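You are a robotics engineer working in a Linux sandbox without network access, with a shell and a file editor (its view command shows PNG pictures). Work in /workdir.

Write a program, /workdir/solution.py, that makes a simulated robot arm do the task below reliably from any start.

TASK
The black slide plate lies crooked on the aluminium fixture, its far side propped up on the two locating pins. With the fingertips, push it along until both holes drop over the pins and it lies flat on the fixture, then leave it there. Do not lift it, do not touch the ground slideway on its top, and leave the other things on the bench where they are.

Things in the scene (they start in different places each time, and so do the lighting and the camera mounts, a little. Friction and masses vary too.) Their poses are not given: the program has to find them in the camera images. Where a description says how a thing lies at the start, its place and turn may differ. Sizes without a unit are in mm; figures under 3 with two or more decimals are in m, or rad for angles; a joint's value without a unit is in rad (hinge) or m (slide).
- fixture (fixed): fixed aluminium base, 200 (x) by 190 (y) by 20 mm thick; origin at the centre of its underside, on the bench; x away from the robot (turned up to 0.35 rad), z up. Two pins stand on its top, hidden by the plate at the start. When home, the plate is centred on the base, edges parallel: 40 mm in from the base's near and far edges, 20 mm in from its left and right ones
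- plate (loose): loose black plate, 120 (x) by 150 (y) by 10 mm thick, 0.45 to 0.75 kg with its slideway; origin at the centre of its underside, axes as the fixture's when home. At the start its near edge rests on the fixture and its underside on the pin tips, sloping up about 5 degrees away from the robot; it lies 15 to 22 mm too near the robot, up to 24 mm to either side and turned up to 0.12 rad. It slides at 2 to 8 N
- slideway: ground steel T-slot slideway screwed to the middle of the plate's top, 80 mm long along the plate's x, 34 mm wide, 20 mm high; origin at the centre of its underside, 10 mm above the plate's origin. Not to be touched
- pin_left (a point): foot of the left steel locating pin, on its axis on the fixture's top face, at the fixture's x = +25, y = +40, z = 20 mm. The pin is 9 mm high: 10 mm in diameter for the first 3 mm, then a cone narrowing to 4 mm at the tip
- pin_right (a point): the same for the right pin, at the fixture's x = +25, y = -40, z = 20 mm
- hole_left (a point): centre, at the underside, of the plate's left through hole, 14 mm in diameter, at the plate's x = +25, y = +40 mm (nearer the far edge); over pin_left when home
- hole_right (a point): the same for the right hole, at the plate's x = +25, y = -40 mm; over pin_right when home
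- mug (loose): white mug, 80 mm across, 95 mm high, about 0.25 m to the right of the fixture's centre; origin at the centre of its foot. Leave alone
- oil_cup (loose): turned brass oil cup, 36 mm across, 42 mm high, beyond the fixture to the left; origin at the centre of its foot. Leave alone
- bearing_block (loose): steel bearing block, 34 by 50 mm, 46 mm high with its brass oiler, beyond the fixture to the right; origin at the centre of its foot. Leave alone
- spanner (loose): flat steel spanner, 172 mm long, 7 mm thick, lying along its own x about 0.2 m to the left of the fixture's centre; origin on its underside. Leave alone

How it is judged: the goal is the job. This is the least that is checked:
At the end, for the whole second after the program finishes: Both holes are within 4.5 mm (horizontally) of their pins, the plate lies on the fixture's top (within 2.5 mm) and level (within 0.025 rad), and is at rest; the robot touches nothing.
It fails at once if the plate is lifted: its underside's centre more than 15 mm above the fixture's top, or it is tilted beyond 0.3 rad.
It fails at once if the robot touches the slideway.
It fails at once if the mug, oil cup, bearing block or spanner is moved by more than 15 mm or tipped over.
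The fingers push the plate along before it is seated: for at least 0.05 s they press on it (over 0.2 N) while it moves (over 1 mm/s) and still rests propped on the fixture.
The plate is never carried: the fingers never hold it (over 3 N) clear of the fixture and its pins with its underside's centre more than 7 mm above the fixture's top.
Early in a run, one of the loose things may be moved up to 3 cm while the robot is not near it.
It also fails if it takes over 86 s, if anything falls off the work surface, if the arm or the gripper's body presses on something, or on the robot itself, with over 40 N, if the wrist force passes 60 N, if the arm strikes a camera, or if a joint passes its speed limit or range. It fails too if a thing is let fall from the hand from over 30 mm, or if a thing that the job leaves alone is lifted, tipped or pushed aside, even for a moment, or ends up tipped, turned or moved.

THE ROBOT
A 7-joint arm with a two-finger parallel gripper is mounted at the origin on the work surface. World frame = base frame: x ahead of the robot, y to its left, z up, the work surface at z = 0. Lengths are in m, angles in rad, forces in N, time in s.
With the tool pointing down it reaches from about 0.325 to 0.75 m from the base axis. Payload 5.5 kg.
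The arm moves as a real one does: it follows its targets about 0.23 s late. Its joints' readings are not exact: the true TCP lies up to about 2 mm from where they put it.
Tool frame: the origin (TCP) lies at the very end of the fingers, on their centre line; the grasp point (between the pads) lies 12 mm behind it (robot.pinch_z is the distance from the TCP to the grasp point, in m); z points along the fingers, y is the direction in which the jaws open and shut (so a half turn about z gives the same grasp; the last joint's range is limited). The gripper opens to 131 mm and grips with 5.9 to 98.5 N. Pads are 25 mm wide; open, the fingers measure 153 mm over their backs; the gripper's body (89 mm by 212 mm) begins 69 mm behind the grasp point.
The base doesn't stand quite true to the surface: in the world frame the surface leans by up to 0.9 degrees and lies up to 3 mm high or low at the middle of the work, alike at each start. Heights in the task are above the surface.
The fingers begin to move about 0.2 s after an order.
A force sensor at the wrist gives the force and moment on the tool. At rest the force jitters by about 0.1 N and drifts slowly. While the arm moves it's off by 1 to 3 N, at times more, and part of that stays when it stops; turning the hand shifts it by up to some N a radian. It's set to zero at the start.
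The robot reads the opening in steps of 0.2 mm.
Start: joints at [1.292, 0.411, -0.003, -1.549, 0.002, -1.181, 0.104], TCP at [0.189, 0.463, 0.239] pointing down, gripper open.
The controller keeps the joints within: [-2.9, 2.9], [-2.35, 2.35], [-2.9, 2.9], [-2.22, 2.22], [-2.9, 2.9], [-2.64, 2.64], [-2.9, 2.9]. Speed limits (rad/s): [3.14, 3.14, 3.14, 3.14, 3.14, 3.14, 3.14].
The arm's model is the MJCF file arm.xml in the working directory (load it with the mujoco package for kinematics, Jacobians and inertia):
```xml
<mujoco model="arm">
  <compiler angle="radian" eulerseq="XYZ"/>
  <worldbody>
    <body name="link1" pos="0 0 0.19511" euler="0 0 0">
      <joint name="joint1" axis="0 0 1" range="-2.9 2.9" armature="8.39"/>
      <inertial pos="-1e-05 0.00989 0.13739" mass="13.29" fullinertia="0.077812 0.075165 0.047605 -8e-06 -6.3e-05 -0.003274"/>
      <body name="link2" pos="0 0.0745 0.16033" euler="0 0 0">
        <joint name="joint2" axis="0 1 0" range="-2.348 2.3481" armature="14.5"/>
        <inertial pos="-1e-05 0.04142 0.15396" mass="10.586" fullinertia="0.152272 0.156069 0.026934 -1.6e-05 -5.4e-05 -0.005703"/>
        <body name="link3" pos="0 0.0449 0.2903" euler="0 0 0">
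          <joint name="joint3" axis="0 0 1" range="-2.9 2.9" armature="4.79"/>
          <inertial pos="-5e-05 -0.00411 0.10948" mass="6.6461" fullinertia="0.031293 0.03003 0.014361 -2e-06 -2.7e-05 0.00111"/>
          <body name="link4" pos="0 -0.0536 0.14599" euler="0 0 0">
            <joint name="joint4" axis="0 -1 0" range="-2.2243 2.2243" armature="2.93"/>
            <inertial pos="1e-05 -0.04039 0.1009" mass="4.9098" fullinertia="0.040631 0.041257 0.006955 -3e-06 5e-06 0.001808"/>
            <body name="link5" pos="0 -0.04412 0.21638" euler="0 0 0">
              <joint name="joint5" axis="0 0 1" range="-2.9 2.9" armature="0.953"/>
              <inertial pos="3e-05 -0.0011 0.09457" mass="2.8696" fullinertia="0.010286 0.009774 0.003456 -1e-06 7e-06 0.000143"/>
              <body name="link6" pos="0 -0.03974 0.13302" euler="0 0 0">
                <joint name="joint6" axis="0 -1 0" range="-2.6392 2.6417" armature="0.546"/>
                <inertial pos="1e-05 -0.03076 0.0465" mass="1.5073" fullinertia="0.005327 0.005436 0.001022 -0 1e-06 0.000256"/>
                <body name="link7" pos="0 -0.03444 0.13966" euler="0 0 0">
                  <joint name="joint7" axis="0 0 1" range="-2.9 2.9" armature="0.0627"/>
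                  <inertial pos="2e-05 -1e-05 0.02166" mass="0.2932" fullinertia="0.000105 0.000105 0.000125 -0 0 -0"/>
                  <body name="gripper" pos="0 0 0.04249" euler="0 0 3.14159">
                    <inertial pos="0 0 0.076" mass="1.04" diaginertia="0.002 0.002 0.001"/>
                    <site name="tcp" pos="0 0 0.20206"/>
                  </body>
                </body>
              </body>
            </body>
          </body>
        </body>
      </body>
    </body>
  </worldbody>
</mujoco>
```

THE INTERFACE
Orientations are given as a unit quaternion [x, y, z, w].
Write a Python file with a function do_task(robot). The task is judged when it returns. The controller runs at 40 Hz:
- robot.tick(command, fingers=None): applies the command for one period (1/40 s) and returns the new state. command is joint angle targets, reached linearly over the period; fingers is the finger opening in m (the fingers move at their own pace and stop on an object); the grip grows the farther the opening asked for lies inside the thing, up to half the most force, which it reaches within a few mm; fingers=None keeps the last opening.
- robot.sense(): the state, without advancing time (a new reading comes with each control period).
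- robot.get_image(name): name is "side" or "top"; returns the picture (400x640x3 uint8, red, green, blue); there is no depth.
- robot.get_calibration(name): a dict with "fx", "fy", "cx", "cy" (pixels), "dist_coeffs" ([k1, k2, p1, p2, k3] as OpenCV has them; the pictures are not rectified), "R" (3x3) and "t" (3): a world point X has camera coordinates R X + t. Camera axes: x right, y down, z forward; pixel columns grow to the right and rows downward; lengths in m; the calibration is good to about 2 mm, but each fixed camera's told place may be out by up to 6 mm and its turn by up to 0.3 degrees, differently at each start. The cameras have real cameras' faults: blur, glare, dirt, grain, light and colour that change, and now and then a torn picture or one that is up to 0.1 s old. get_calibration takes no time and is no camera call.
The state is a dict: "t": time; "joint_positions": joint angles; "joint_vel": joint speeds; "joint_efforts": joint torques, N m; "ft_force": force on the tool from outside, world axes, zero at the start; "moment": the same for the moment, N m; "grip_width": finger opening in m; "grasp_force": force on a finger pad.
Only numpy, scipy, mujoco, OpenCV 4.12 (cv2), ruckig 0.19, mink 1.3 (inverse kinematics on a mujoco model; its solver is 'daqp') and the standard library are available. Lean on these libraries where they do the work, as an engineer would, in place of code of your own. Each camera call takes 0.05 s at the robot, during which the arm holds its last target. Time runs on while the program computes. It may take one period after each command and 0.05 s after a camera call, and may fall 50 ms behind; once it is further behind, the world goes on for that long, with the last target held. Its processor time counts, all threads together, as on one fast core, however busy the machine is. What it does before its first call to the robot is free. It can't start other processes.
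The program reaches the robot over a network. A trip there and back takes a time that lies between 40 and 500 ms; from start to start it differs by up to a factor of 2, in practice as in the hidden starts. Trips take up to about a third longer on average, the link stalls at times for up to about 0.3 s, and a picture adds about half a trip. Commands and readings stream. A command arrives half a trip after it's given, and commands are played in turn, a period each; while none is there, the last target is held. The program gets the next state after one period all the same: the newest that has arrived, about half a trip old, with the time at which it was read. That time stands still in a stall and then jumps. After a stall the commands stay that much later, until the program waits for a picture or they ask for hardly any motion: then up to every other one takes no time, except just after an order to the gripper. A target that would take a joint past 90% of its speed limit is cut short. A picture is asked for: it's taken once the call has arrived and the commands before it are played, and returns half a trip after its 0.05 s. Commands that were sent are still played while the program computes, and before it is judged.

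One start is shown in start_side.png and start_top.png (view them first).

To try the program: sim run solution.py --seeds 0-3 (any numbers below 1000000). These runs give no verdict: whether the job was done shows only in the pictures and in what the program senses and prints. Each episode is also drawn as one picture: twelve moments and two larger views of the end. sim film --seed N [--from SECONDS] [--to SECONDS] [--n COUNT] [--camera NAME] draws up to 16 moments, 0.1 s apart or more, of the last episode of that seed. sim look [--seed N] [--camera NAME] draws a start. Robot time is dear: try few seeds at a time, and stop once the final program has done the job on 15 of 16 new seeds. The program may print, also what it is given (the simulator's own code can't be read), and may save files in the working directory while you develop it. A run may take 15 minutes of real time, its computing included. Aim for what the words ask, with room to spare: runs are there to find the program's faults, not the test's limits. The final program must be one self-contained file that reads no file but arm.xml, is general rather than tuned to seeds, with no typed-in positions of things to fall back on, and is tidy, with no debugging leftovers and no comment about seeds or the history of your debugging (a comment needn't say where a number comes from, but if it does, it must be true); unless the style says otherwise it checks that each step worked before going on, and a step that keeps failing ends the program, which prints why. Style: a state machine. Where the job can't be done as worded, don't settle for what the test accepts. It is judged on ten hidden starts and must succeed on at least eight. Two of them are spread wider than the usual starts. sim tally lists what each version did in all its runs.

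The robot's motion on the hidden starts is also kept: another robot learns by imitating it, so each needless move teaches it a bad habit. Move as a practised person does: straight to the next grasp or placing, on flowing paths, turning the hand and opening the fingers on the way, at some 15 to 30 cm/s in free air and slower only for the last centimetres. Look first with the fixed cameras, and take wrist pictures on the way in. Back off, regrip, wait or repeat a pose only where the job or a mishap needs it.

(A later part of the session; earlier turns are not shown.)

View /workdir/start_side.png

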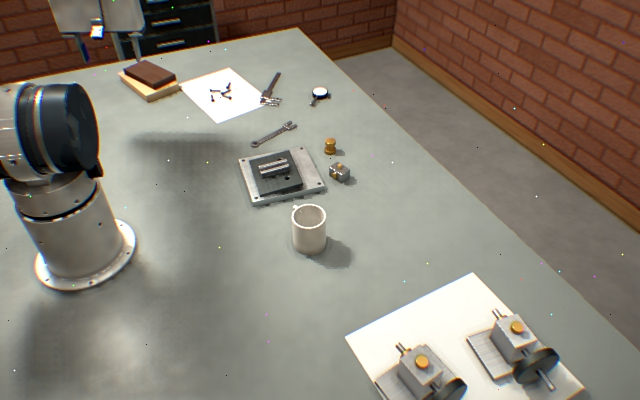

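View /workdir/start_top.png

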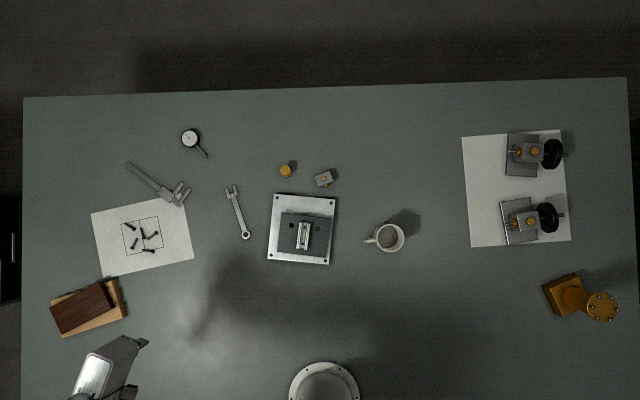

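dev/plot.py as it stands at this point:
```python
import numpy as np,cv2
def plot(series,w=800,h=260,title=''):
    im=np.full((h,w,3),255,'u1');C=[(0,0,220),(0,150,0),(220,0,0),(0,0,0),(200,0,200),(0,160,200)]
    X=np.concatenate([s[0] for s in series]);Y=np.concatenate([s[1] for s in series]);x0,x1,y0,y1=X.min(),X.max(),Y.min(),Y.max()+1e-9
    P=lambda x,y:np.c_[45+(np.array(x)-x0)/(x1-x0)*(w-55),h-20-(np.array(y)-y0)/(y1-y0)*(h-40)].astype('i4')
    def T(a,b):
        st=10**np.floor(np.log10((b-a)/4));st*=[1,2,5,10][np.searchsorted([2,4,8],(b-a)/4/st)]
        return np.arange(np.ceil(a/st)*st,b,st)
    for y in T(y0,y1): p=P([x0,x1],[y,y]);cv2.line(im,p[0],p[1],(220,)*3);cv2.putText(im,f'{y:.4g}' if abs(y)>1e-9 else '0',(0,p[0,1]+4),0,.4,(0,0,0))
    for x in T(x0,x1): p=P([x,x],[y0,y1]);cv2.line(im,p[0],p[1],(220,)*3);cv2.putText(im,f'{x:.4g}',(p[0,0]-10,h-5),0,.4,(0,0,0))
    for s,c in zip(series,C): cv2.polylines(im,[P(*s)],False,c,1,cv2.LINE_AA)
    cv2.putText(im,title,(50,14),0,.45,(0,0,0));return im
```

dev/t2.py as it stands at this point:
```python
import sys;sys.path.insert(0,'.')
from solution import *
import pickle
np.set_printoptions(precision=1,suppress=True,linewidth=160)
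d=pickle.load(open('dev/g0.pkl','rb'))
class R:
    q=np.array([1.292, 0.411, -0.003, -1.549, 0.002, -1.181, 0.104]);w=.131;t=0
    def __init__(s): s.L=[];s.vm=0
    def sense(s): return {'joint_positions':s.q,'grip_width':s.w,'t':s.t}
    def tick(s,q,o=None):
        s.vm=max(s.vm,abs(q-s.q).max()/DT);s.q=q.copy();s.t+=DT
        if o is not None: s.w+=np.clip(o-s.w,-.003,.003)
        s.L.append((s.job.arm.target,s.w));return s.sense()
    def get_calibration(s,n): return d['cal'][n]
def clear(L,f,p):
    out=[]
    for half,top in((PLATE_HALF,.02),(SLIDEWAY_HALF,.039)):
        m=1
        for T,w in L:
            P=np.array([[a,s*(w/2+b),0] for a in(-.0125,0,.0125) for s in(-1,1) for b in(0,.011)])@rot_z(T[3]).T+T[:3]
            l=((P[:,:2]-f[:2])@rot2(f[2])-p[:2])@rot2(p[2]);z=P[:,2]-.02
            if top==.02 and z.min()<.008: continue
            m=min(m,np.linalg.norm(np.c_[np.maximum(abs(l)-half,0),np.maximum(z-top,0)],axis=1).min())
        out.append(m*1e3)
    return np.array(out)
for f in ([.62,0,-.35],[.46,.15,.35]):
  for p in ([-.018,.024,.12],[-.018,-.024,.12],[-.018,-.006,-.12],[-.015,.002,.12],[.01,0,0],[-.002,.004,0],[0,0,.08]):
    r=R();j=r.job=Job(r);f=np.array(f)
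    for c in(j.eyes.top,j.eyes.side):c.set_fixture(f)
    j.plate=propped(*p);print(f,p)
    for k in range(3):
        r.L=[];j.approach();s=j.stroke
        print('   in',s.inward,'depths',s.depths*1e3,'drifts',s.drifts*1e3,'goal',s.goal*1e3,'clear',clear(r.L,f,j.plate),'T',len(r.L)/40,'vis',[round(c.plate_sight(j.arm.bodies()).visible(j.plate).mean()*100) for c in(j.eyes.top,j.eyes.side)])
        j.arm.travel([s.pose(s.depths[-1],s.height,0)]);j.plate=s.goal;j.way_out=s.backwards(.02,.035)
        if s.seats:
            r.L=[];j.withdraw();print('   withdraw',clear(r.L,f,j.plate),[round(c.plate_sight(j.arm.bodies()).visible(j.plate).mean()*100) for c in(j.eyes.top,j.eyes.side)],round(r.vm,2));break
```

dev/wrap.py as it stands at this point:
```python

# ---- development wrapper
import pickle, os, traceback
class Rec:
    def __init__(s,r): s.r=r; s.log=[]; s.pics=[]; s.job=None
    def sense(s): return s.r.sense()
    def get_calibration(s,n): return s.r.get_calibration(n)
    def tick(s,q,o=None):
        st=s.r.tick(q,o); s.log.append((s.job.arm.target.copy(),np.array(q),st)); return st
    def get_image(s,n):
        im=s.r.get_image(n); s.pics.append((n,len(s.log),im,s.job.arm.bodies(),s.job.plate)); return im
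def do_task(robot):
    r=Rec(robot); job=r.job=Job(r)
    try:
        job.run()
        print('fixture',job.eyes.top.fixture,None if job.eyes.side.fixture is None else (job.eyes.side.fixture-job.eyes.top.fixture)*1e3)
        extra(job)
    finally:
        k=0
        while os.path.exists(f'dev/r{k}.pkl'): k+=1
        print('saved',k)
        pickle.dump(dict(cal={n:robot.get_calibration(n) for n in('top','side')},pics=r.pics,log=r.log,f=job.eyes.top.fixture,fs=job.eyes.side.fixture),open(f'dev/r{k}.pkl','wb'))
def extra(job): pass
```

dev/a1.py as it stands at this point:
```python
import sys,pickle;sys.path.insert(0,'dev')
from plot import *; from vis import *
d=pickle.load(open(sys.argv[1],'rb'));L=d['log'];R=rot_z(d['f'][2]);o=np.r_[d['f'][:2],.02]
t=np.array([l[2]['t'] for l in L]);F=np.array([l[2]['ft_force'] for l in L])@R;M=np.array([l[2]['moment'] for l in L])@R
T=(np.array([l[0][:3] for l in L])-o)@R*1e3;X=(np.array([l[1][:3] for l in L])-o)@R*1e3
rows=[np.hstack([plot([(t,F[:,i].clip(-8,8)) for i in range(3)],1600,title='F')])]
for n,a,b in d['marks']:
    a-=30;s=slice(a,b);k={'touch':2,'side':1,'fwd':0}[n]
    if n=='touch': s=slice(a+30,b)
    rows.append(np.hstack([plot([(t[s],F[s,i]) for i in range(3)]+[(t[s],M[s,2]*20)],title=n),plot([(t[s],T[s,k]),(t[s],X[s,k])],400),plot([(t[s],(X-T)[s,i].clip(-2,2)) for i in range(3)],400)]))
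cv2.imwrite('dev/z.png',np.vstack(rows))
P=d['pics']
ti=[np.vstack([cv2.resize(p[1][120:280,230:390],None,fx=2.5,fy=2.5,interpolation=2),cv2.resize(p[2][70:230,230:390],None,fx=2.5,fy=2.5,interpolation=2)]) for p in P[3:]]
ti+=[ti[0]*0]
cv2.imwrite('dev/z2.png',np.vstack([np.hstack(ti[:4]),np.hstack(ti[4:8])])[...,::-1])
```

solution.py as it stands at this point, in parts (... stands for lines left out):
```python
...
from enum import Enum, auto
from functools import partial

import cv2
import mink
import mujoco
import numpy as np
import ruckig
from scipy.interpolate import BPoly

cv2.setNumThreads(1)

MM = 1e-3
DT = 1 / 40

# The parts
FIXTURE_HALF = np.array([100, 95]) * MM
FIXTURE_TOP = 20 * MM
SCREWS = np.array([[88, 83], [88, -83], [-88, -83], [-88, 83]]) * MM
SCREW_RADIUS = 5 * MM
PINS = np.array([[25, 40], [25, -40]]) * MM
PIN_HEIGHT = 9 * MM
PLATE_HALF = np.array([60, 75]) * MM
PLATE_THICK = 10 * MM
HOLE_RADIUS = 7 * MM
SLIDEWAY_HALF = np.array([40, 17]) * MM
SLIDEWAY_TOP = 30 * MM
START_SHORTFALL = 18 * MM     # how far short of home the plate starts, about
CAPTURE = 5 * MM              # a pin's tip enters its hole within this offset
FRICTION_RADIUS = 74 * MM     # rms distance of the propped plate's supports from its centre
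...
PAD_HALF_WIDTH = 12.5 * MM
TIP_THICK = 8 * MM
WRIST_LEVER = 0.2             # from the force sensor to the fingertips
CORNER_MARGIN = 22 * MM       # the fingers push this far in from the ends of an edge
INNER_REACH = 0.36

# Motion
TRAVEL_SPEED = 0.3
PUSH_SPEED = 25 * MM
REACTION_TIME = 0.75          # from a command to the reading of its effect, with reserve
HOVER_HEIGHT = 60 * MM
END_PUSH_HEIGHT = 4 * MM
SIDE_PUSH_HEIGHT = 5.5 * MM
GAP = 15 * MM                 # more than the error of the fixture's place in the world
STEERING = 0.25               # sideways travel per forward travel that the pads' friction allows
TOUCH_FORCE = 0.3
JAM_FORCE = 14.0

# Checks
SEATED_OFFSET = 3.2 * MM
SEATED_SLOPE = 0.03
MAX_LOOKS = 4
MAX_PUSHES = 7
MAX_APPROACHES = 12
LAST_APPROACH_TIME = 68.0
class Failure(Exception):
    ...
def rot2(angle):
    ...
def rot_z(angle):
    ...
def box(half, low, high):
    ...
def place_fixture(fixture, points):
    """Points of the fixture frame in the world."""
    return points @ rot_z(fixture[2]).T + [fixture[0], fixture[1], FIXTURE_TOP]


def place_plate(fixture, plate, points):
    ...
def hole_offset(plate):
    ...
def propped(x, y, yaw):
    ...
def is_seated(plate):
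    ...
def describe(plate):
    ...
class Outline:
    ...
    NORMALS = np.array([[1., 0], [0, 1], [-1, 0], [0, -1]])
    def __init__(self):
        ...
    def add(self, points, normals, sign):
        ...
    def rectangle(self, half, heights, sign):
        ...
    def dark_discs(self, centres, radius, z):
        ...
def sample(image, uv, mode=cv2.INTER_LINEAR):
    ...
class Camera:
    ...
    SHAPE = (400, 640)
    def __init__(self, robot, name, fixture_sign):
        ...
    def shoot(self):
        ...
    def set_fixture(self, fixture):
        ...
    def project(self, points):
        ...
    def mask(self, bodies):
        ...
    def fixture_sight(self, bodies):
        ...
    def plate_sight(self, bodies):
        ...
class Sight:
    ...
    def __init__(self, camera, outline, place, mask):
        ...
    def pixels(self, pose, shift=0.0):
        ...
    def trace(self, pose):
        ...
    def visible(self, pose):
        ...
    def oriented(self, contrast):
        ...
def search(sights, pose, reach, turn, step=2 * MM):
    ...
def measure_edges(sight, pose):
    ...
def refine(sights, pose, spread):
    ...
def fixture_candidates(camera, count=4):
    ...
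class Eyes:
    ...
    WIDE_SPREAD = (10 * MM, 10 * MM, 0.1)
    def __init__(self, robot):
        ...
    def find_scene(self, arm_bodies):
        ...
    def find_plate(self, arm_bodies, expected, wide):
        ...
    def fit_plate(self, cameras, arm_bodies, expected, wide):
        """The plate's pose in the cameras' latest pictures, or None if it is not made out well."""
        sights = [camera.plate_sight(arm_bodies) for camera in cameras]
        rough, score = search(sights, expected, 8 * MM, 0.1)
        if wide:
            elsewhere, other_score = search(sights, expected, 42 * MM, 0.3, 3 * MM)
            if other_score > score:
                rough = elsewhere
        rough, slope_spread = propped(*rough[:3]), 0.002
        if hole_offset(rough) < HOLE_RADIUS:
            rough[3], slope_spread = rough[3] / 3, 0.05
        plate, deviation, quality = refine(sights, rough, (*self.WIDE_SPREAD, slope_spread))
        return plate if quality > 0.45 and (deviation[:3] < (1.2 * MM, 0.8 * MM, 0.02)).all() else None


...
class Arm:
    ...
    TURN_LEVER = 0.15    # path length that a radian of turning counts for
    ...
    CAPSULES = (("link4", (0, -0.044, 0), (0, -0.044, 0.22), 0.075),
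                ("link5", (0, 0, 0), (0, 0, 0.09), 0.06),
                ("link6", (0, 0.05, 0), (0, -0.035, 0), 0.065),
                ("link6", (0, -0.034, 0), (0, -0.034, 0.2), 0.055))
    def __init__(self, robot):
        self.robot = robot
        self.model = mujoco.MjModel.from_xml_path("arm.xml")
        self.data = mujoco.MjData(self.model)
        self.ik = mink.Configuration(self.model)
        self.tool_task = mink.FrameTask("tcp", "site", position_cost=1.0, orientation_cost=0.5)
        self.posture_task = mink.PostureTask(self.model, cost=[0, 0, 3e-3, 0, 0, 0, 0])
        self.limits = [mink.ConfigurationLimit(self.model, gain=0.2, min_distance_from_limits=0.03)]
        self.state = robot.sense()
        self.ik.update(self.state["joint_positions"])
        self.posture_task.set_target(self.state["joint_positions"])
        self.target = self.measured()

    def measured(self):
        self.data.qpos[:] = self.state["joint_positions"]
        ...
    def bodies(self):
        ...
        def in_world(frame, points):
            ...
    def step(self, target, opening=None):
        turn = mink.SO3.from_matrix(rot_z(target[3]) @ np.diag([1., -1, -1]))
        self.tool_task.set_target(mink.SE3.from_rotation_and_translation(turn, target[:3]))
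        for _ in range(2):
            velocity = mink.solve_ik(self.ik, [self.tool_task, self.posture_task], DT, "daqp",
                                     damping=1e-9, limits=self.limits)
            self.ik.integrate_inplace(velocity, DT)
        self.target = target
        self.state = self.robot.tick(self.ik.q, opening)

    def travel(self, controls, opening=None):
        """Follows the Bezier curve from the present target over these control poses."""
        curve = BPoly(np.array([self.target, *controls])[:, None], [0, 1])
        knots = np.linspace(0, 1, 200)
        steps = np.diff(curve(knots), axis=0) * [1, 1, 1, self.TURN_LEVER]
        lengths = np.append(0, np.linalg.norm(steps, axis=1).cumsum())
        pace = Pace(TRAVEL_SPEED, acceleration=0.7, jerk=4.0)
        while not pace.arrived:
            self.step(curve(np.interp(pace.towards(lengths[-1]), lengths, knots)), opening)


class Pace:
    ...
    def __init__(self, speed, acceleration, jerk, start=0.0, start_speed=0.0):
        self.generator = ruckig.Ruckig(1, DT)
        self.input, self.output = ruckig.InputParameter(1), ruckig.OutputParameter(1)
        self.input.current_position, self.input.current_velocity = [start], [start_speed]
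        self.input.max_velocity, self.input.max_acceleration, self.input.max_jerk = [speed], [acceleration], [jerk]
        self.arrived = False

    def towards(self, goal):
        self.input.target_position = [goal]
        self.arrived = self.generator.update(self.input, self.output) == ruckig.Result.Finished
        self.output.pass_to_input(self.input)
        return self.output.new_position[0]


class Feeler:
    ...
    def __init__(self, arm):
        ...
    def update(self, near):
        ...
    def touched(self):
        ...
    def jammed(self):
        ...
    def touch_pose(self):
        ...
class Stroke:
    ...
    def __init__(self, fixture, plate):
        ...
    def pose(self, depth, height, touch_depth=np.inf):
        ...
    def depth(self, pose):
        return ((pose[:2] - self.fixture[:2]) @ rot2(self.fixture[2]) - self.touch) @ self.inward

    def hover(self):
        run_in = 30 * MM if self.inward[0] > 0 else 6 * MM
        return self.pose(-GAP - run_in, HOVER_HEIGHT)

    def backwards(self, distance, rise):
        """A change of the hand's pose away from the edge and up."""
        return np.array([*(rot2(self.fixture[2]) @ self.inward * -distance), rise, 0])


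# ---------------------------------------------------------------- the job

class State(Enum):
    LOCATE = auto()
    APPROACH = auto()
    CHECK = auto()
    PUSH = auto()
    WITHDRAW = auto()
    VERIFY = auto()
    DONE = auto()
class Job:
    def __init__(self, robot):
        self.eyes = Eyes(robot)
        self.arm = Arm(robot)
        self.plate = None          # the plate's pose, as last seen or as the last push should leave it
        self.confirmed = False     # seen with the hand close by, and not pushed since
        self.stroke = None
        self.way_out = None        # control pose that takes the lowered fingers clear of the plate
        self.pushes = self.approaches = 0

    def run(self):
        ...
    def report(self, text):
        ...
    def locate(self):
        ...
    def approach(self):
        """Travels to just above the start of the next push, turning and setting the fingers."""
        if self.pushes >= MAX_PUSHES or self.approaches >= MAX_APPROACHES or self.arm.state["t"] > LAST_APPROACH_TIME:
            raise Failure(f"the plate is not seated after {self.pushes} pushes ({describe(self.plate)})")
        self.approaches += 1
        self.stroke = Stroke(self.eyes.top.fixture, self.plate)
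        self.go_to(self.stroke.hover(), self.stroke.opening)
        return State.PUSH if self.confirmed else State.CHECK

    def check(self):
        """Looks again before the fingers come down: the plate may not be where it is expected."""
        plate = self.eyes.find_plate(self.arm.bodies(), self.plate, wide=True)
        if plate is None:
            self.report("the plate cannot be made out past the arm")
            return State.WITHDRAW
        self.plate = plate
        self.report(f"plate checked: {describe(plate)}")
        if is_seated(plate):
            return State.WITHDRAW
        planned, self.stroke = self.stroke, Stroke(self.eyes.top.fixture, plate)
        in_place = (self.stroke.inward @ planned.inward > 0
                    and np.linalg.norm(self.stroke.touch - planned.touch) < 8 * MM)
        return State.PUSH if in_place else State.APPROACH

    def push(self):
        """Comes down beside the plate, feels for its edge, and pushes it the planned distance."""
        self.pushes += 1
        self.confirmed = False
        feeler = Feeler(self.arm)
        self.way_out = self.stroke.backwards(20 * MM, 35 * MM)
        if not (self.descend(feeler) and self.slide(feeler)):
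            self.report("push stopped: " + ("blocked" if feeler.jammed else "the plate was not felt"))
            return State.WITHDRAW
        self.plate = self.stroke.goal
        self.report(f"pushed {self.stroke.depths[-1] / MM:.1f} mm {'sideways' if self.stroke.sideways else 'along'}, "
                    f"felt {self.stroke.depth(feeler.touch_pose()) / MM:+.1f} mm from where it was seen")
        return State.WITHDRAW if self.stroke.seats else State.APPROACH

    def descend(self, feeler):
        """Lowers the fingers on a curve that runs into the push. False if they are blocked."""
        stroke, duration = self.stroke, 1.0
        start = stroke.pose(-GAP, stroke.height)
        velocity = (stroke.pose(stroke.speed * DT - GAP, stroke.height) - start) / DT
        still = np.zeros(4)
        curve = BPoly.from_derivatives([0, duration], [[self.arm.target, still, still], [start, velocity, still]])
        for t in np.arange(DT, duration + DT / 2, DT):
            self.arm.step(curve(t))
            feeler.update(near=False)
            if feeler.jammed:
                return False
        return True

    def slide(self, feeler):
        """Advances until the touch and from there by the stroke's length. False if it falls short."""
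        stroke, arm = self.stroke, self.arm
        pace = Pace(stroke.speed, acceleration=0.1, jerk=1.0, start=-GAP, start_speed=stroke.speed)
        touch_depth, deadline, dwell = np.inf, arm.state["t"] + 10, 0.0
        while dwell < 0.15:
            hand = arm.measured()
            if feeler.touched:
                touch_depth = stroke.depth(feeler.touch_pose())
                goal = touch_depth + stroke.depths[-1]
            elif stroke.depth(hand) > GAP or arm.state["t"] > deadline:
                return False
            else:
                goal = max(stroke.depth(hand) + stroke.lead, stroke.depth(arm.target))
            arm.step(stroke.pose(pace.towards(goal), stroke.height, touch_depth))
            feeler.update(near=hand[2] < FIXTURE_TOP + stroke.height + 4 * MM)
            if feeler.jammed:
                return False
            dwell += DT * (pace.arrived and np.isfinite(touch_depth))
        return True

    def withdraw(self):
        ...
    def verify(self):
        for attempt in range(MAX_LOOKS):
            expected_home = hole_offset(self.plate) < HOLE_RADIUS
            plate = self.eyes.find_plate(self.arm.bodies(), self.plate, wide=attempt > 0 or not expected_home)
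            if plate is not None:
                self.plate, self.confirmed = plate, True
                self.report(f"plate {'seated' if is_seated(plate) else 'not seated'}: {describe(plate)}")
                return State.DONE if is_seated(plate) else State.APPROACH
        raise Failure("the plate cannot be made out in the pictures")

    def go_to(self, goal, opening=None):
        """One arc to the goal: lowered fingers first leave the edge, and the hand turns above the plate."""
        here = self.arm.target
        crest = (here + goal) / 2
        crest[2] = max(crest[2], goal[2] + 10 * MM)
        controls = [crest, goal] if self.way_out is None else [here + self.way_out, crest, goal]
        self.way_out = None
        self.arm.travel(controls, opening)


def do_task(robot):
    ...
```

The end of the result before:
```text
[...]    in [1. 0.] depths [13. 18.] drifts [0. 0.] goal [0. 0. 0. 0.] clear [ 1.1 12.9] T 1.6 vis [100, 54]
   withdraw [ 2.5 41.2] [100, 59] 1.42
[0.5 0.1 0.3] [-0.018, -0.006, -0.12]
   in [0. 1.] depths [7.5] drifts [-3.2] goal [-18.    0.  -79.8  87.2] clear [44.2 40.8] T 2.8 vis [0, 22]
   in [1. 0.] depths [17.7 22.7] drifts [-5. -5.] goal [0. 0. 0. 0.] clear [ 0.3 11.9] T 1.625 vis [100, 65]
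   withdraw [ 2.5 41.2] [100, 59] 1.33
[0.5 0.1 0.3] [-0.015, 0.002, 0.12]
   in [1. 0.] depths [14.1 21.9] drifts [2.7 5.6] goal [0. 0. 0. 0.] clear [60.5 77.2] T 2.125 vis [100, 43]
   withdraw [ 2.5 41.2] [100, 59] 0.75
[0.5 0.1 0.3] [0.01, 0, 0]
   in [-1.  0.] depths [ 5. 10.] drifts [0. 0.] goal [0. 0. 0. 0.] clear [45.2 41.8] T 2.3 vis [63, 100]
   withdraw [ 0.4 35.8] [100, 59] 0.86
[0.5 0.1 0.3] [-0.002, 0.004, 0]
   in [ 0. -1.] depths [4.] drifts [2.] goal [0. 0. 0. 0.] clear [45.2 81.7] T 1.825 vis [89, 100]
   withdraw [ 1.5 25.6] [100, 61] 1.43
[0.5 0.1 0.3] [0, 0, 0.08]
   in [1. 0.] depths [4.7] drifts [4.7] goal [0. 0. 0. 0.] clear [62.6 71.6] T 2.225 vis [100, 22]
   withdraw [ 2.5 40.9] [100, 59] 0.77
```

```bash
cd /workdir; python - <<'E'
s=open('solution.py').read()
def rep(a,b):
    global s
    assert s.count(a)==1,a
    s=s.replace(a,b)
rep('''        self.target = self.measured()

''','''        self.target = self.measured()
        self.velocity = np.zeros(4)

''')
rep('''        self.target = target
''','''        self.target, self.velocity = target, (target - self.target) / DT
''')
rep('''    def travel(self, controls, opening=None):''','''    def travel(self, controls, opening=None, end_speed=0.0):''')
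rep('''pace.towards(lengths[-1]), lengths, knots)), opening)
''','''pace.towards(lengths[-1], end_speed), lengths, knots)), opening)
        heading = curve(1, 1)
        self.velocity = end_speed * heading / max(np.linalg.norm(heading[:3]), MM)
''')
rep('''    def towards(self, goal):
        self.input.target_position = [goal]
''','''    def towards(self, goal, end_speed=0.0):
        self.input.target_position, self.input.target_velocity = [goal], [end_speed]
''')
rep('''        self.target, self.velocity = target, (target - self.target) / DT
''','''        self.target = target
''')
rep('''        self.velocity = np.zeros(4)
''','''        self.velocity = np.zeros(4)    # with which the last travel ended
''')
rep('''        self.go_to(self.stroke.hover(), self.stroke.opening)
        return State.PUSH if self.confirmed else State.CHECK
''','''        here, hover = self.arm.target, self.stroke.hover()
        if self.confirmed:
            self.go_to(hover, self.stroke.opening, carry_on_down=True)
            return State.PUSH
        if self.stroke.inward[1] > 0:
            # On the plate's right the arm hides it from both cameras, so the check comes earlier.
            hover = hover + (here - hover) * min(1, CHECK_DISTANCE / np.linalg.norm((here - hover)[:2]))
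        self.go_to(hover, self.stroke.opening)
        return State.CHECK
''')
rep('''        self.plate = plate
        self.report(f"plate checked''','''        self.plate, self.confirmed = plate, True
        self.report(f"plate checked''')
rep('''        planned, self.stroke = self.stroke, Stroke(self.eyes.top.fixture, plate)
        in_place = (self.stroke.inward @ planned.inward > 0
                    and np.linalg.norm(self.stroke.touch - planned.touch) < 8 * MM)
''','''        self.stroke = Stroke(self.eyes.top.fixture, plate)
        in_place = np.linalg.norm(self.stroke.hover() - self.arm.target) < 25 * MM
''')
rep('''[[self.arm.target, still, still], [start, velocity, still]])''','''[[self.arm.target, self.arm.velocity, still],
                                                       [start, velocity, still]])''')
rep('''        self.way_out = self.stroke.backwards(20 * MM, 35 * MM)
''','''        self.way_out = self.stroke.outward()
''')
rep('''    def backwards(self, distance, rise):
        """A change of the hand's pose away from the edge and up."""
        return np.array([*(rot2(self.fixture[2]) @ self.inward * -distance), rise, 0])
''','''    def outward(self):
        """The direction away from the pushed edge, as a change of the hand's pose."""
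        return np.array([*(rot2(self.fixture[2]) @ -self.inward), 0, 0])
''')
rep('''# control pose that takes the lowered fingers clear of the plate''','''# while the fingers are down: the direction away from the plate''')
s=s[:s.index('    def go_to(')]+'''    def go_to(self, goal, opening=None, carry_on_down=False):
        """One arc to the goal: lowered fingers first leave the edge, and the hand turns above the plate."""
        here, controls = self.arm.target, []
        if self.way_out is not None:
            controls.append(here + 15 * MM * self.way_out + 25 * MM * UP)
            if abs(goal[3] - here[3]) > 0.1 or (goal - here) @ self.way_out < 0:
                controls.append(here + 15 * MM * self.way_out + 85 * MM * UP)
        if carry_on_down:
            controls.append(goal + 60 * MM * UP)
        self.way_out = None
        self.arm.travel([*controls, goal], opening, end_speed=0.1 if carry_on_down else 0.0)


def do_task(robot):
    Job(robot).run()
'''
rep('DT = 1 / 40\n','DT = 1 / 40\nUP = np.array([0., 0, 1, 0])\n')
rep('HOVER_HEIGHT = 60 * MM\n','HOVER_HEIGHT = 60 * MM\nCHECK_DISTANCE = 0.22\n')
open('solution.py','w').write(s)
t=open('dev/t2.py').read()
t=t.replace("s.backwards(.02,.035)","s.outward()").replace("        j.arm.travel([s.pose","        if np.linalg.norm(j.arm.target-s.hover())>.02:\n            j.confirmed=True;r.L=[];j.approach();j.confirmed=False;print('     on',clear(r.L,f,j.plate),len(r.L)/40)\n        j.arm.travel([s.pose")
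open('dev/t2.py','w').write(t)
E
python dev/t2.py | head -30
```

```text
[ 0.6  0.  -0.3] [-0.018, 0.024, 0.12]
   in [ 0. -1.] depths [29.] drifts [9.3] goal [-18.    0.    0.   87.2] clear [45.3 82.2] T 2.525 vis [80, 100]
   in [1. 0.] depths [13. 18.] drifts [0. 0.] goal [0. 0. 0. 0.] clear [ 1.7 28.1] T 1.65 vis [87, 94]
   withdraw [ 3.  41.2] [100, 100] 1.63
[ 0.6  0.  -0.3] [-0.018, -0.024, 0.12]
   in [0. 1.] depths [29.] drifts [9.3] goal [-18.    0.    0.   87.2] clear [104.7 113.8] T 2.575 vis [100, 100]
     on [45.3 69.6] 1.4
   in [1. 0.] depths [13. 18.] drifts [0. 0.] goal [0. 0. 0. 0.] clear [ 1.7 28.1] T 1.65 vis [87, 94]
   withdraw [ 3.  41.2] [100, 100] 1.4
[ 0.6  0.  -0.3] [-0.018, -0.006, -0.12]
   in [0. 1.] depths [7.5] drifts [-3.2] goal [-18.    0.  -79.8  87.2] clear [137.6 143.7] T 2.475 vis [100, 100]
     on [45.4 72.1] 1.425
   in [1. 0.] depths [17.7 22.7] drifts [-5. -5.] goal [0. 0. 0. 0.] clear [ 0.6 27.5] T 1.675 vis [96, 100]
   withdraw [ 3.  41.2] [100, 100] 1.33
[ 0.6  0.  -0.3] [-0.015, 0.002, 0.12]
   in [1. 0.] depths [14.1 21.9] drifts [2.7 5.6] goal [0. 0. 0. 0.] clear [60.5 77.2] T 2.6 vis [89, 94]
   withdraw [ 3.  41.2] [100, 100] 0.64
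[ 0.6  0.  -0.3] [0.01, 0, 0]
   in [-1.  0.] depths [ 5. 10.] drifts [0. 0.] goal [0. 0. 0. 0.] clear [43.4 36.3] T 3.225 vis [7, 100]
   withdraw [ 2.4 38.8] [100, 100] 1.17
[ 0.6  0.  -0.3] [-0.002, 0.004, 0]
   in [ 0. -1.] depths [4.] drifts [2.] goal [0. 0. 0. 0.] clear [45.2 81.7] T 2.625 vis [76, 100]
   withdraw [ 1.7 36.8] [100, 100] 1.56
[ 0.6  0.  -0.3] [0, 0, 0.08]
   in [1. 0.] depths [4.7] drifts [4.7] goal [0. 0. 0. 0.] clear [62.6 71.6] T 2.7 vis [81, 89]
   withdraw [ 3.  40.9] [100, 100] 0.66
[0.5 0.1 0.3] [-0.018, 0.024, 0.12]
   in [ 0. -1.] depths [29.] drifts [9.3] goal [-18.    0.    0.   87.2] clear [45.3 82.2] T 1.725 vis [91, 100]
   in [1. 0.] depths [13. 18.] drifts [0. 0.] goal [0. 0. 0. 0.] clear [ 1.7 28.1] T 1.65 vis [100, 54]
   withdraw [ 2.8 41.2] [100, 59] 1.5
```

```bash
cd /workdir; cat solution.py dev/wrap.py dev/touch.py > dev/run.py; sim run dev/run.py --seeds 1-2
```

```text
seed 1: ran (29.22 s)
  peaks (forces smoothed over 0.04 s; joint_speed as a share of its limit): {'wrist_N': 26.91, 'joint_speed': 0.24}
  printed:
      0.0 s  plate found: x -20.1 mm, y -3.2 mm, turn -0.023 rad, slope 0.085 rad
      3.1 s  plate checked: x -19.8 mm, y -3.3 mm, turn -0.029 rad, slope 0.087 rad
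      6.6 s  pushed 21.5 mm along, felt +2.0 mm from where it was seen
      7.7 s  plate seated: x 1.1 mm, y -1.0 mm, turn -0.009 rad, slope 0.013 rad
    fixture [0.57718274 0.06946602 0.31663756] [ -1.13993559 -17.4450151    2.64151844]
    touch [ 0.3799  0.1703 -0.0032  0.3168]
    touch [ 0.4199 -0.1804  0.001   0.3161]
    touch [ 0.6532  0.0941 -0.0018  0.3162]
    saved 0
seed 2: ran (33.16 s)
  peaks (forces smoothed over 0.04 s; joint_speed as a share of its limit): {'wrist_N': 30.34, 'joint_speed': 0.52}
  printed:
      0.0 s  plate found: x -17.8 mm, y 10.6 mm, turn -0.107 rad, slope 0.087 rad
      3.0 s  plate checked: x -17.7 mm, y 11.1 mm, turn -0.105 rad, slope 0.087 rad
      6.2 s  pushed 14.3 mm sideways, felt +2.8 mm from where it was seen
      7.9 s  plate checked: x -15.4 mm, y 0.7 mm, turn -0.011 rad, slope 0.089 rad
     11.5 s  pushed 16.1 mm along, felt -1.6 mm from where it was seen
     12.5 s  plate seated: x 1.1 mm, y -0.7 mm, turn 0.000 rad, slope 0.003 rad
    fixture [ 0.54637805 -0.00454641 -0.28717532] [3.69586323 1.35910021 7.75878931]
    touch [ 0.38    0.1702 -0.0032 -0.287 ]
    touch [ 0.4198 -0.1804  0.001  -0.2877]
    touch [ 6.231e-01 -2.720e-02 -5.000e-04 -2.871e-01]
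    saved 1
seed 1 drawn, picture: /workdir/pics/film_5_1.png
seed 2 drawn, picture: /workdir/pics/film_5_2.png
2 run
```

```bash
cd /workdir; python -c "
import numpy as np
P=np.array([[.38,.17,-3.2],[.42,-.18,1.0],[.653,.094,-1.8],[.623,-.027,-.5],[.693,-.041,-.1],[.457,.043,-1.8]])
A=np.c_[np.ones(6),P[:,:2]];c=np.linalg.lstsq(A,P[:,2])[0];print(c,A@c-P[:,2])"
cat > dev/tr.py <<'E'
import sys,pickle;sys.path[:0]=['dev','.']
from plot import *; from solution import *
class R:
    def __init__(s,d): s.d=d
    def sense(s): return s.d['log'][0][2]
rows=[]
for k in sys.argv[1:]:
    d=pickle.load(open(f'dev/r{k}.pkl','rb'));L=d['log'][:d['pics'][-1][1]];Rz=rot_z(d['f'][2]);o=place_fixture(d['f'],np.zeros(3))
    a=Arm(R(d));X=[]
    for l in L: a.state=l[2];X.append(a.measured()[:3])
    X=np.array(X);zz=np.array([place_fixture(d['f'],np.append(((x-o)@Rz)[:2],0))[2] for x in X]);h=(X[:,2]-zz)*1e3
    X=(X-o)@Rz*1e3;t=np.array([l[2]['t'] for l in L]);M=np.array([l[2]['moment'] for l in L])@Rz
    low=np.where(h<25)[0];segs=np.split(low,np.where(np.diff(low)>1)[0]+1);row=[]
    for s in segs[:2]:
        m=M[s]-M[s[0]]
        row+=[plot([(t[s],-m[:,1]*5),(t[s],m[:,0]*5),(t[s],m[:,2]*20)],450,250,f'{k} Fx Fy Mz'),plot([(t[s],X[s,0]-X[s[0],0]),(t[s],X[s,1]-X[s[0],1]),(t[s],h[s])],400,250,'x y h')]
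    rows.append(np.hstack((row+[row[0]*0,row[1]*0])[:4]))
cv2.imwrite('dev/z.png',np.vstack(rows))
E
python dev/tr.py 0 1
cat > dev/ov.py <<'E'
import sys,pickle;sys.path[:0]=['dev','.']
from solution import *
np.set_printoptions(precision=1,suppress=True,linewidth=160)
class R:
    def __init__(s,d): s.d=d
    def get_calibration(s,n): return s.d['cal'][n]
    def get_image(s,n): return s.im[n]
tiles=[]
for k in sys.argv[1:]:
    d=pickle.load(open(f'dev/r{k}.pkl','rb'));r=R(d);E=Eyes(r)
    r.im={n:next(p[2] for p in d['pics'] if p[0]==n) for n in('top','side')}
    p0=E.find_scene(d['pics'][0][3]);print(k,'start',p0*1e3,'side-top',None if E.side.fixture is None else (E.side.fixture-E.top.fixture)*1e3)
    for n,i,im,B,ex in d['pics']:
        c=getattr(E,n);r.im[n]=im;c.shoot()
        if c.fixture is None: continue
        ex=p0 if ex is None else ex;S=[c.plate_sight(B)]
        ro,sc=search(S,ex,8*MM,.1);ro=propped(*ro[:3]);sp=.002
        if hole_offset(ro)<HOLE_RADIUS: ro[3]/=3;sp=.05
        p,sd,q=refine(S,ro,(.01,.01,.1,sp));print('  ',n.ljust(4),i,p*1e3,sd*1e3,'q %.2f sc %.2f vis %.2f'%(q,sc,S[0].visible(p).mean()))
        uv=np.vstack([S[0].pixels(p)[S[0].visible(p)].reshape(-1,2),c.fixture_sight(B).pixels(c.fixture).reshape(-1,2)]);o=(c.project(place_fixture(c.fixture,np.zeros(3)))-50).astype(int)
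        z=lambda a,m:cv2.resize(a[o[1]:o[1]+100,o[0]:o[0]+100],None,fx=3,fy=3,interpolation=m)
        T=z(im[...,::-1],2).copy();cv2.drawContours(T,cv2.findContours(z(S[0].mask,0),0,1)[0],-1,(0,255,0))
        for u in ((uv-o+.5)*3-.5)[::2]: cv2.circle(T,tuple(np.round(u).astype(int)),0,(0,0,255),-1)
        cv2.putText(T,f'{k} {i}',(3,14),0,.5,(0,255,255));tiles.append(T)
tiles+=[tiles[0]*0]*(-len(tiles)%6)
cv2.imwrite('dev/z2.png',np.vstack([np.hstack(tiles[i:i+6]) for i in range(0,len(tiles),6)]))
E
python dev/ov.py 0 1
```

View /workdir/dev/z.png

View /workdir/dev/z2.png

```text
[ -2.0508319    2.04745477 -11.86606289] [-0.09002978 -0.05500957 -0.02925384  0.04511612 -0.04543716  0.17461423]
0 start [-20.1  -3.2 -23.   85.5] side-top [ -1.1 -17.4   2.6]
   top  0 [-20.1  -3.2 -22.9  85.4] [0.3 0.3 5.7 2. ] q 0.91 sc 1.22 vis 1.00
   side 0 [-19.2  -2.1 -21.8  85.6] [0.4 0.5 7.9 2. ] q 0.70 sc 0.90 vis 1.00
   top  98 [-19.8  -3.3 -29.3  87.1] [0.5 0.3 8.3 2. ] q 0.77 sc 1.01 vis 0.89
   top  262 [ 1.3 -1.1 -7.1 30.8] [ 0.3  0.3  6.4 26.2] q 0.93 sc 1.16 vis 1.00
   side 262 [ 1.6  0.4  2.7 -4.3] [ 0.6  1.  10.1 13. ] q 0.73 sc 0.76 vis 0.83
1 start [ -17.8   10.6 -107.4   87.1] side-top [3.7 1.4 7.8]
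   top  0 [ -17.8   10.6 -107.5   87.3] [0.3 0.4 5.9 2. ] q 0.76 sc 1.16 vis 1.00
   side 0 [ -15.7   12.  -115.6   89. ] [0.5 0.7 9.1 2. ] q 0.44 sc 0.43 vis 1.00
   top  98 [ -17.7   11.1 -105.4   87.3] [0.3 0.4 7.7 2. ] q 0.88 sc 0.89 vis 0.78
   top  279 [-15.4   0.7 -11.4  89.1] [0.3 0.4 5.9 2. ] q 0.85 sc 1.18 vis 1.00
   top  451 [ 1.3 -0.6 -1.  13.3] [ 0.4  0.4  6.  27.1] q 0.76 sc 1.03 vis 1.00
   side 451 [ 0.4 -2.5 -0.5 29.2] [ 0.6  1.5  9.1 18. ] q 0.46 sc 0.72 vis 1.00
```

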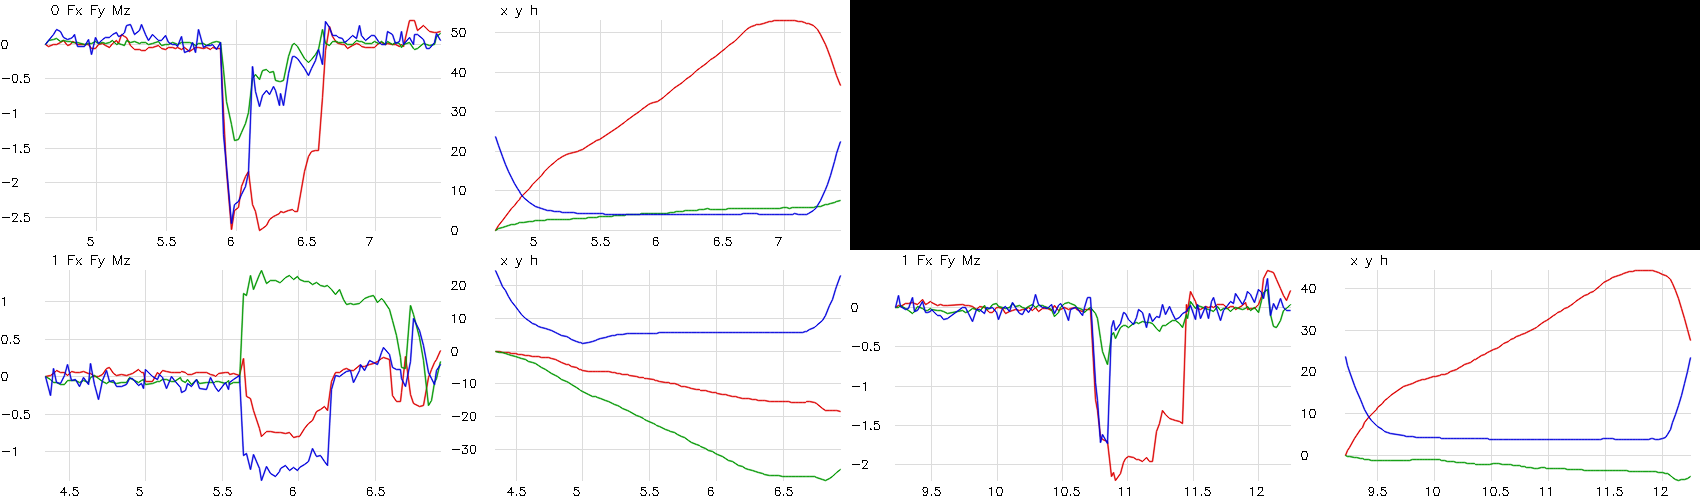

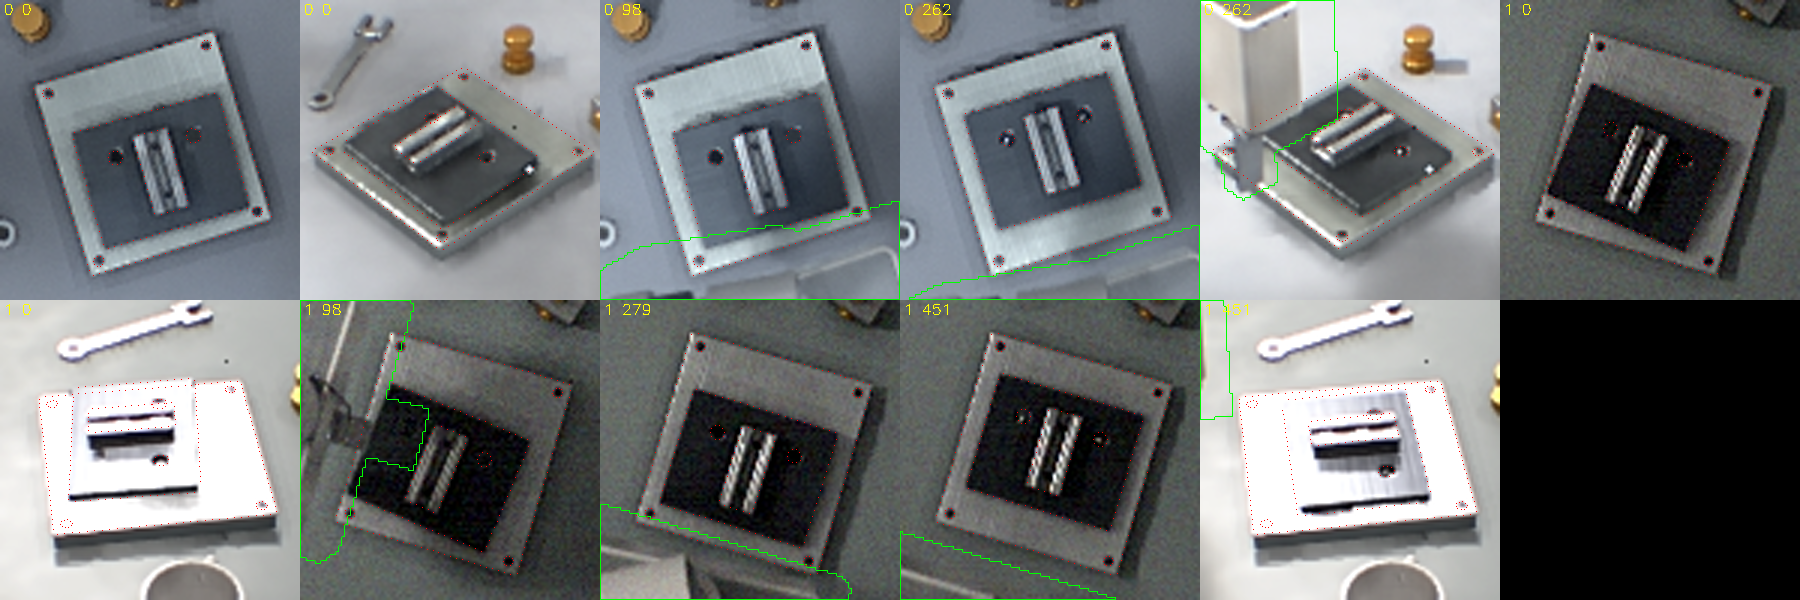

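```bash
cd /workdir; python - <<'E'
s=open('solution.py').read()
def rep(a,b):
    global s
    assert s.count(a)==1,a
    s=s.replace(a,b)
rep('# The parts\n','''# The bench surface in the robot's frame, measured by touch; it is the same at every start
BENCH_HEIGHT = -2.5 * MM      # under the base
BENCH_LEAN = Rotation.from_rotvec([-0.0119, -0.002, 0]).as_matrix()

# The parts
''')
rep('import BPoly\n','import BPoly\nfrom scipy.spatial.transform import Rotation\n')
rep('''    return points @ rot_z(fixture[2]).T + [fixture[0], fixture[1], FIXTURE_TOP]
''','''    on_bench = points @ rot_z(fixture[2]).T + [fixture[0], fixture[1], FIXTURE_TOP]
    return on_bench @ BENCH_LEAN.T + [0, 0, BENCH_HEIGHT]
''')
rep('''        return ((pose[:2] - self.fixture[:2]) @ rot2(self.fixture[2]) - self.touch) @ self.inward
''','''        return (self.pose(0, self.height) - pose) @ self.outward()
''')
rep("near=hand[2] < FIXTURE_TOP + stroke.height + 4 * MM","near=hand[2] < arm.target[2] + 4 * MM")
rep("END_PUSH_HEIGHT = 4 * MM","END_PUSH_HEIGHT = 4.5 * MM")
rep("SIDE_PUSH_HEIGHT = 5.5 * MM","SIDE_PUSH_HEIGHT = 6.5 * MM")
rep("rough[3], slope_spread = rough[3] / 3, 0.05","rough[3], slope_spread = 0.0, 0.04")
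open('solution.py','w').write(s)
E
sed -i 's|ro\[3\]/=3;sp=.05|ro[3]=0;sp=.04|' dev/ov.py
python -c "
from solution import *
print(place_fixture(np.array([.38,.17,0]),np.zeros(3)),place_fixture(np.array([.42,-.18,0]),np.zeros(3)))"
python dev/ov.py 0 1; cat solution.py dev/wrap.py > dev/run.py; sim run dev/run.py --seeds 3-8
```

```text
[0.37996126 0.17023048 0.01623557] [ 0.41995702 -0.17974426  0.02048047]
0 start [-20.1  -3.7 -23.9  85.5] side-top [ -0.3 -15.3  -5. ]
   top  0 [-20.1  -3.7 -23.8  85.4] [0.3 0.3 5.8 2. ] q 0.93 sc 1.21 vis 1.00
   side 0 [-19.3  -2.7 -21.6  85.5] [0.4 0.5 8.1 2. ] q 0.70 sc 0.87 vis 1.00
   top  98 [-19.7  -3.7 -29.8  87.1] [0.5 0.3 8.  2. ] q 0.81 sc 1.00 vis 0.89
   top  262 [ 1.2 -1.4 -8.4 16.3] [ 0.3  0.3  6.2 24.1] q 0.89 sc 1.14 vis 1.00
   side 262 [ 1.4 -0.3  3.7 -1.7] [ 0.6  1.  10.  12.6] q 0.69 sc 0.73 vis 0.83
1 start [ -17.6   10.5 -107.4   87.1] side-top [4.1 2.  5.8]
   top  0 [ -17.6   10.5 -107.5   87.4] [0.3 0.4 5.9 2. ] q 0.81 sc 1.16 vis 1.00
   side 0 [ -15.7   11.8 -110.1   89.1] [0.4 0.8 9.2 2. ] q 0.43 sc 0.41 vis 1.00
   top  98 [ -17.6   11.  -105.3   87.3] [0.4 0.4 7.7 2. ] q 0.88 sc 0.89 vis 0.78
   top  279 [-15.3   0.6 -11.4  89.1] [0.3 0.3 5.9 2. ] q 0.83 sc 1.19 vis 1.00
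   top  451 [ 1.3 -0.6 -0.7 -1.6] [ 0.4  0.4  6.  24.3] q 0.80 sc 1.04 vis 1.00
   side 451 [ 1.2 -1.7 -1.4  3.5] [ 0.5  1.3  9.3 17.3] q 0.46 sc 0.73 vis 1.00
seed 3: ran (9.67 s)
  peaks (forces smoothed over 0.04 s; joint_speed as a share of its limit): {'wrist_N': 2.65, 'joint_speed': 0.25}
  printed:
      0.0 s  plate found: x -20.4 mm, y -3.1 mm, turn -0.085 rad, slope 0.085 rad
      3.1 s  plate checked: x -20.2 mm, y -3.1 mm, turn -0.084 rad, slope 0.085 rad
      6.5 s  pushed 25.1 mm along, felt +0.1 mm from where it was seen
      7.5 s  plate seated: x 0.1 mm, y 0.2 mm, turn -0.003 rad, slope -0.019 rad
    fixture [ 0.52921578 -0.00700464  0.05935026] [ 2.78941194 -0.39800074  1.98433508]
    saved 2
seed 4: ran (24.75 s)
  peaks (forces smoothed over 0.04 s; joint_speed as a share of its limit): {'wrist_N': 2.55, 'joint_speed': 0.43}
  printed:
      0.0 s  plate found: x -18.1 mm, y -6.2 mm, turn 0.001 rad, slope 0.087 rad
      2.7 s  plate checked: x -18.1 mm, y -6.4 mm, turn 0.000 rad, slope 0.087 rad
      8.2 s  pushed 6.4 mm sideways, felt -0.8 mm from where it was seen
      9.8 s  plate checked: x -18.2 mm, y -0.1 mm, turn -0.004 rad, slope 0.087 rad
     13.4 s  pushed 18.4 mm along, felt +3.3 mm from where it was seen
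     14.4 s  plate not seated: x 2.0 mm, y -0.2 mm, turn -0.002 rad, slope 0.031 rad
     21.2 s  pushed 2.1 mm along, felt -3.2 mm from where it was seen
     22.8 s  plate seated: x -0.6 mm, y 0.1 mm, turn -0.004 rad, slope 0.026 rad
    fixture [ 0.60281421  0.11361374 -0.29724155] [-5.01337525 -9.37373471 10.95357257]
    saved 5
seed 5: ran (15.59 s)
  peaks (forces smoothed over 0.04 s; joint_speed as a share of its limit): {'wrist_N': 2.09, 'joint_speed': 0.39}
  printed:
      0.0 s  plate found: x -21.2 mm, y -5.6 mm, turn -0.111 rad, slope 0.086 rad
      2.4 s  plate checked: x -21.3 mm, y -5.7 mm, turn -0.113 rad, slope 0.085 rad
      7.5 s  pushed 7.2 mm sideways, felt +0.0 mm from where it was seen
      9.2 s  plate checked: x -22.9 mm, y -1.3 mm, turn -0.053 rad, slope 0.083 rad
     12.5 s  pushed 26.0 mm along, felt +0.6 mm from where it was seen
     13.5 s  plate seated: x 1.3 mm, y -1.1 mm, turn -0.009 rad, slope 0.027 rad
    fixture [ 0.5292742  0.1744086 -0.1528909] [-2.61861075  1.30738893 12.47031428]
    saved 3
seed 6: ran (14.67 s)
  peaks (forces smoothed over 0.04 s; joint_speed as a share of its limit): {'wrist_N': 2.12, 'joint_speed': 0.49}
  printed:
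      0.0 s  plate found: x -14.5 mm, y 6.3 mm, turn -0.041 rad, slope 0.090 rad
      2.6 s  plate checked: x -14.3 mm, y 6.5 mm, turn -0.041 rad, slope 0.090 rad
      6.2 s  pushed 8.3 mm sideways, felt -1.0 mm from where it was seen
      7.8 s  plate checked: x -14.3 mm, y -0.5 mm, turn -0.006 rad, slope 0.090 rad
     11.7 s  pushed 14.7 mm along, felt +0.5 mm from where it was seen
     12.6 s  plate seated: x 2.8 mm, y 0.0 mm, turn -0.006 rad, slope 0.007 rad
    fixture [ 0.47768954  0.04537661 -0.08472105] [1.38225317 6.48498705 1.20999255]
    saved 4
seed 7: ran (13.99 s)
  peaks (forces smoothed over 0.04 s; joint_speed as a share of its limit): {'wrist_N': 1.57, 'joint_speed': 0.53}
  printed:
      0.0 s  plate found: x -21.0 mm, y 17.4 mm, turn 0.077 rad, slope 0.085 rad
      2.6 s  plate checked: x -20.9 mm, y 17.4 mm, turn 0.076 rad, slope 0.085 rad
      5.6 s  pushed 20.7 mm sideways, felt -2.6 mm from where it was seen
      7.3 s  plate checked: x -21.1 mm, y -1.5 mm, turn -0.004 rad, slope 0.086 rad
     10.7 s  pushed 21.3 mm along, felt +3.5 mm from where it was seen
     11.7 s  plate seated: x 0.1 mm, y 0.1 mm, turn -0.004 rad, slope 0.022 rad
    fixture [ 0.57008086  0.20082127 -0.18911817] [-4.05501699  2.41614734  5.3463513 ]
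    saved 6
seed 8: ran (16.43 s)
  peaks (forces smoothed over 0.04 s; joint_speed as a share of its limit): {'wrist_N': 1.76, 'joint_speed': 0.45}
  printed:
      0.0 s  plate found: x -15.8 mm, y -5.4 mm, turn -0.032 rad, slope 0.089 rad
      2.6 s  plate checked: x -15.8 mm, y -5.4 mm, turn -0.033 rad, slope 0.089 rad
      8.0 s  pushed 6.8 mm sideways, felt +1.9 mm from where it was seen
      9.6 s  plate checked: x -16.3 mm, y 0.1 mm, turn 0.002 rad, slope 0.089 rad
     13.5 s  pushed 16.4 mm along, felt +2.0 mm from where it was seen
     14.5 s  plate seated: x 2.2 mm, y 0.5 mm, turn -0.005 rad, slope -0.002 rad
    fixture [0.52967991 0.09774963 0.20142842] [-0.90607841 -7.92286325 -0.31111334]
    saved 7
seed 3 drawn, picture: /workdir/pics/film_11_3.png
seed 4 drawn, picture: /workdir/pics/film_11_4.png
seed 5 drawn, picture: /workdir/pics/film_11_5.png
seed 6 drawn, picture: /workdir/pics/film_11_6.png
seed 7 drawn, picture: /workdir/pics/film_11_7.png
seed 8 drawn, picture: /workdir/pics/film_11_8.png
6 run
```

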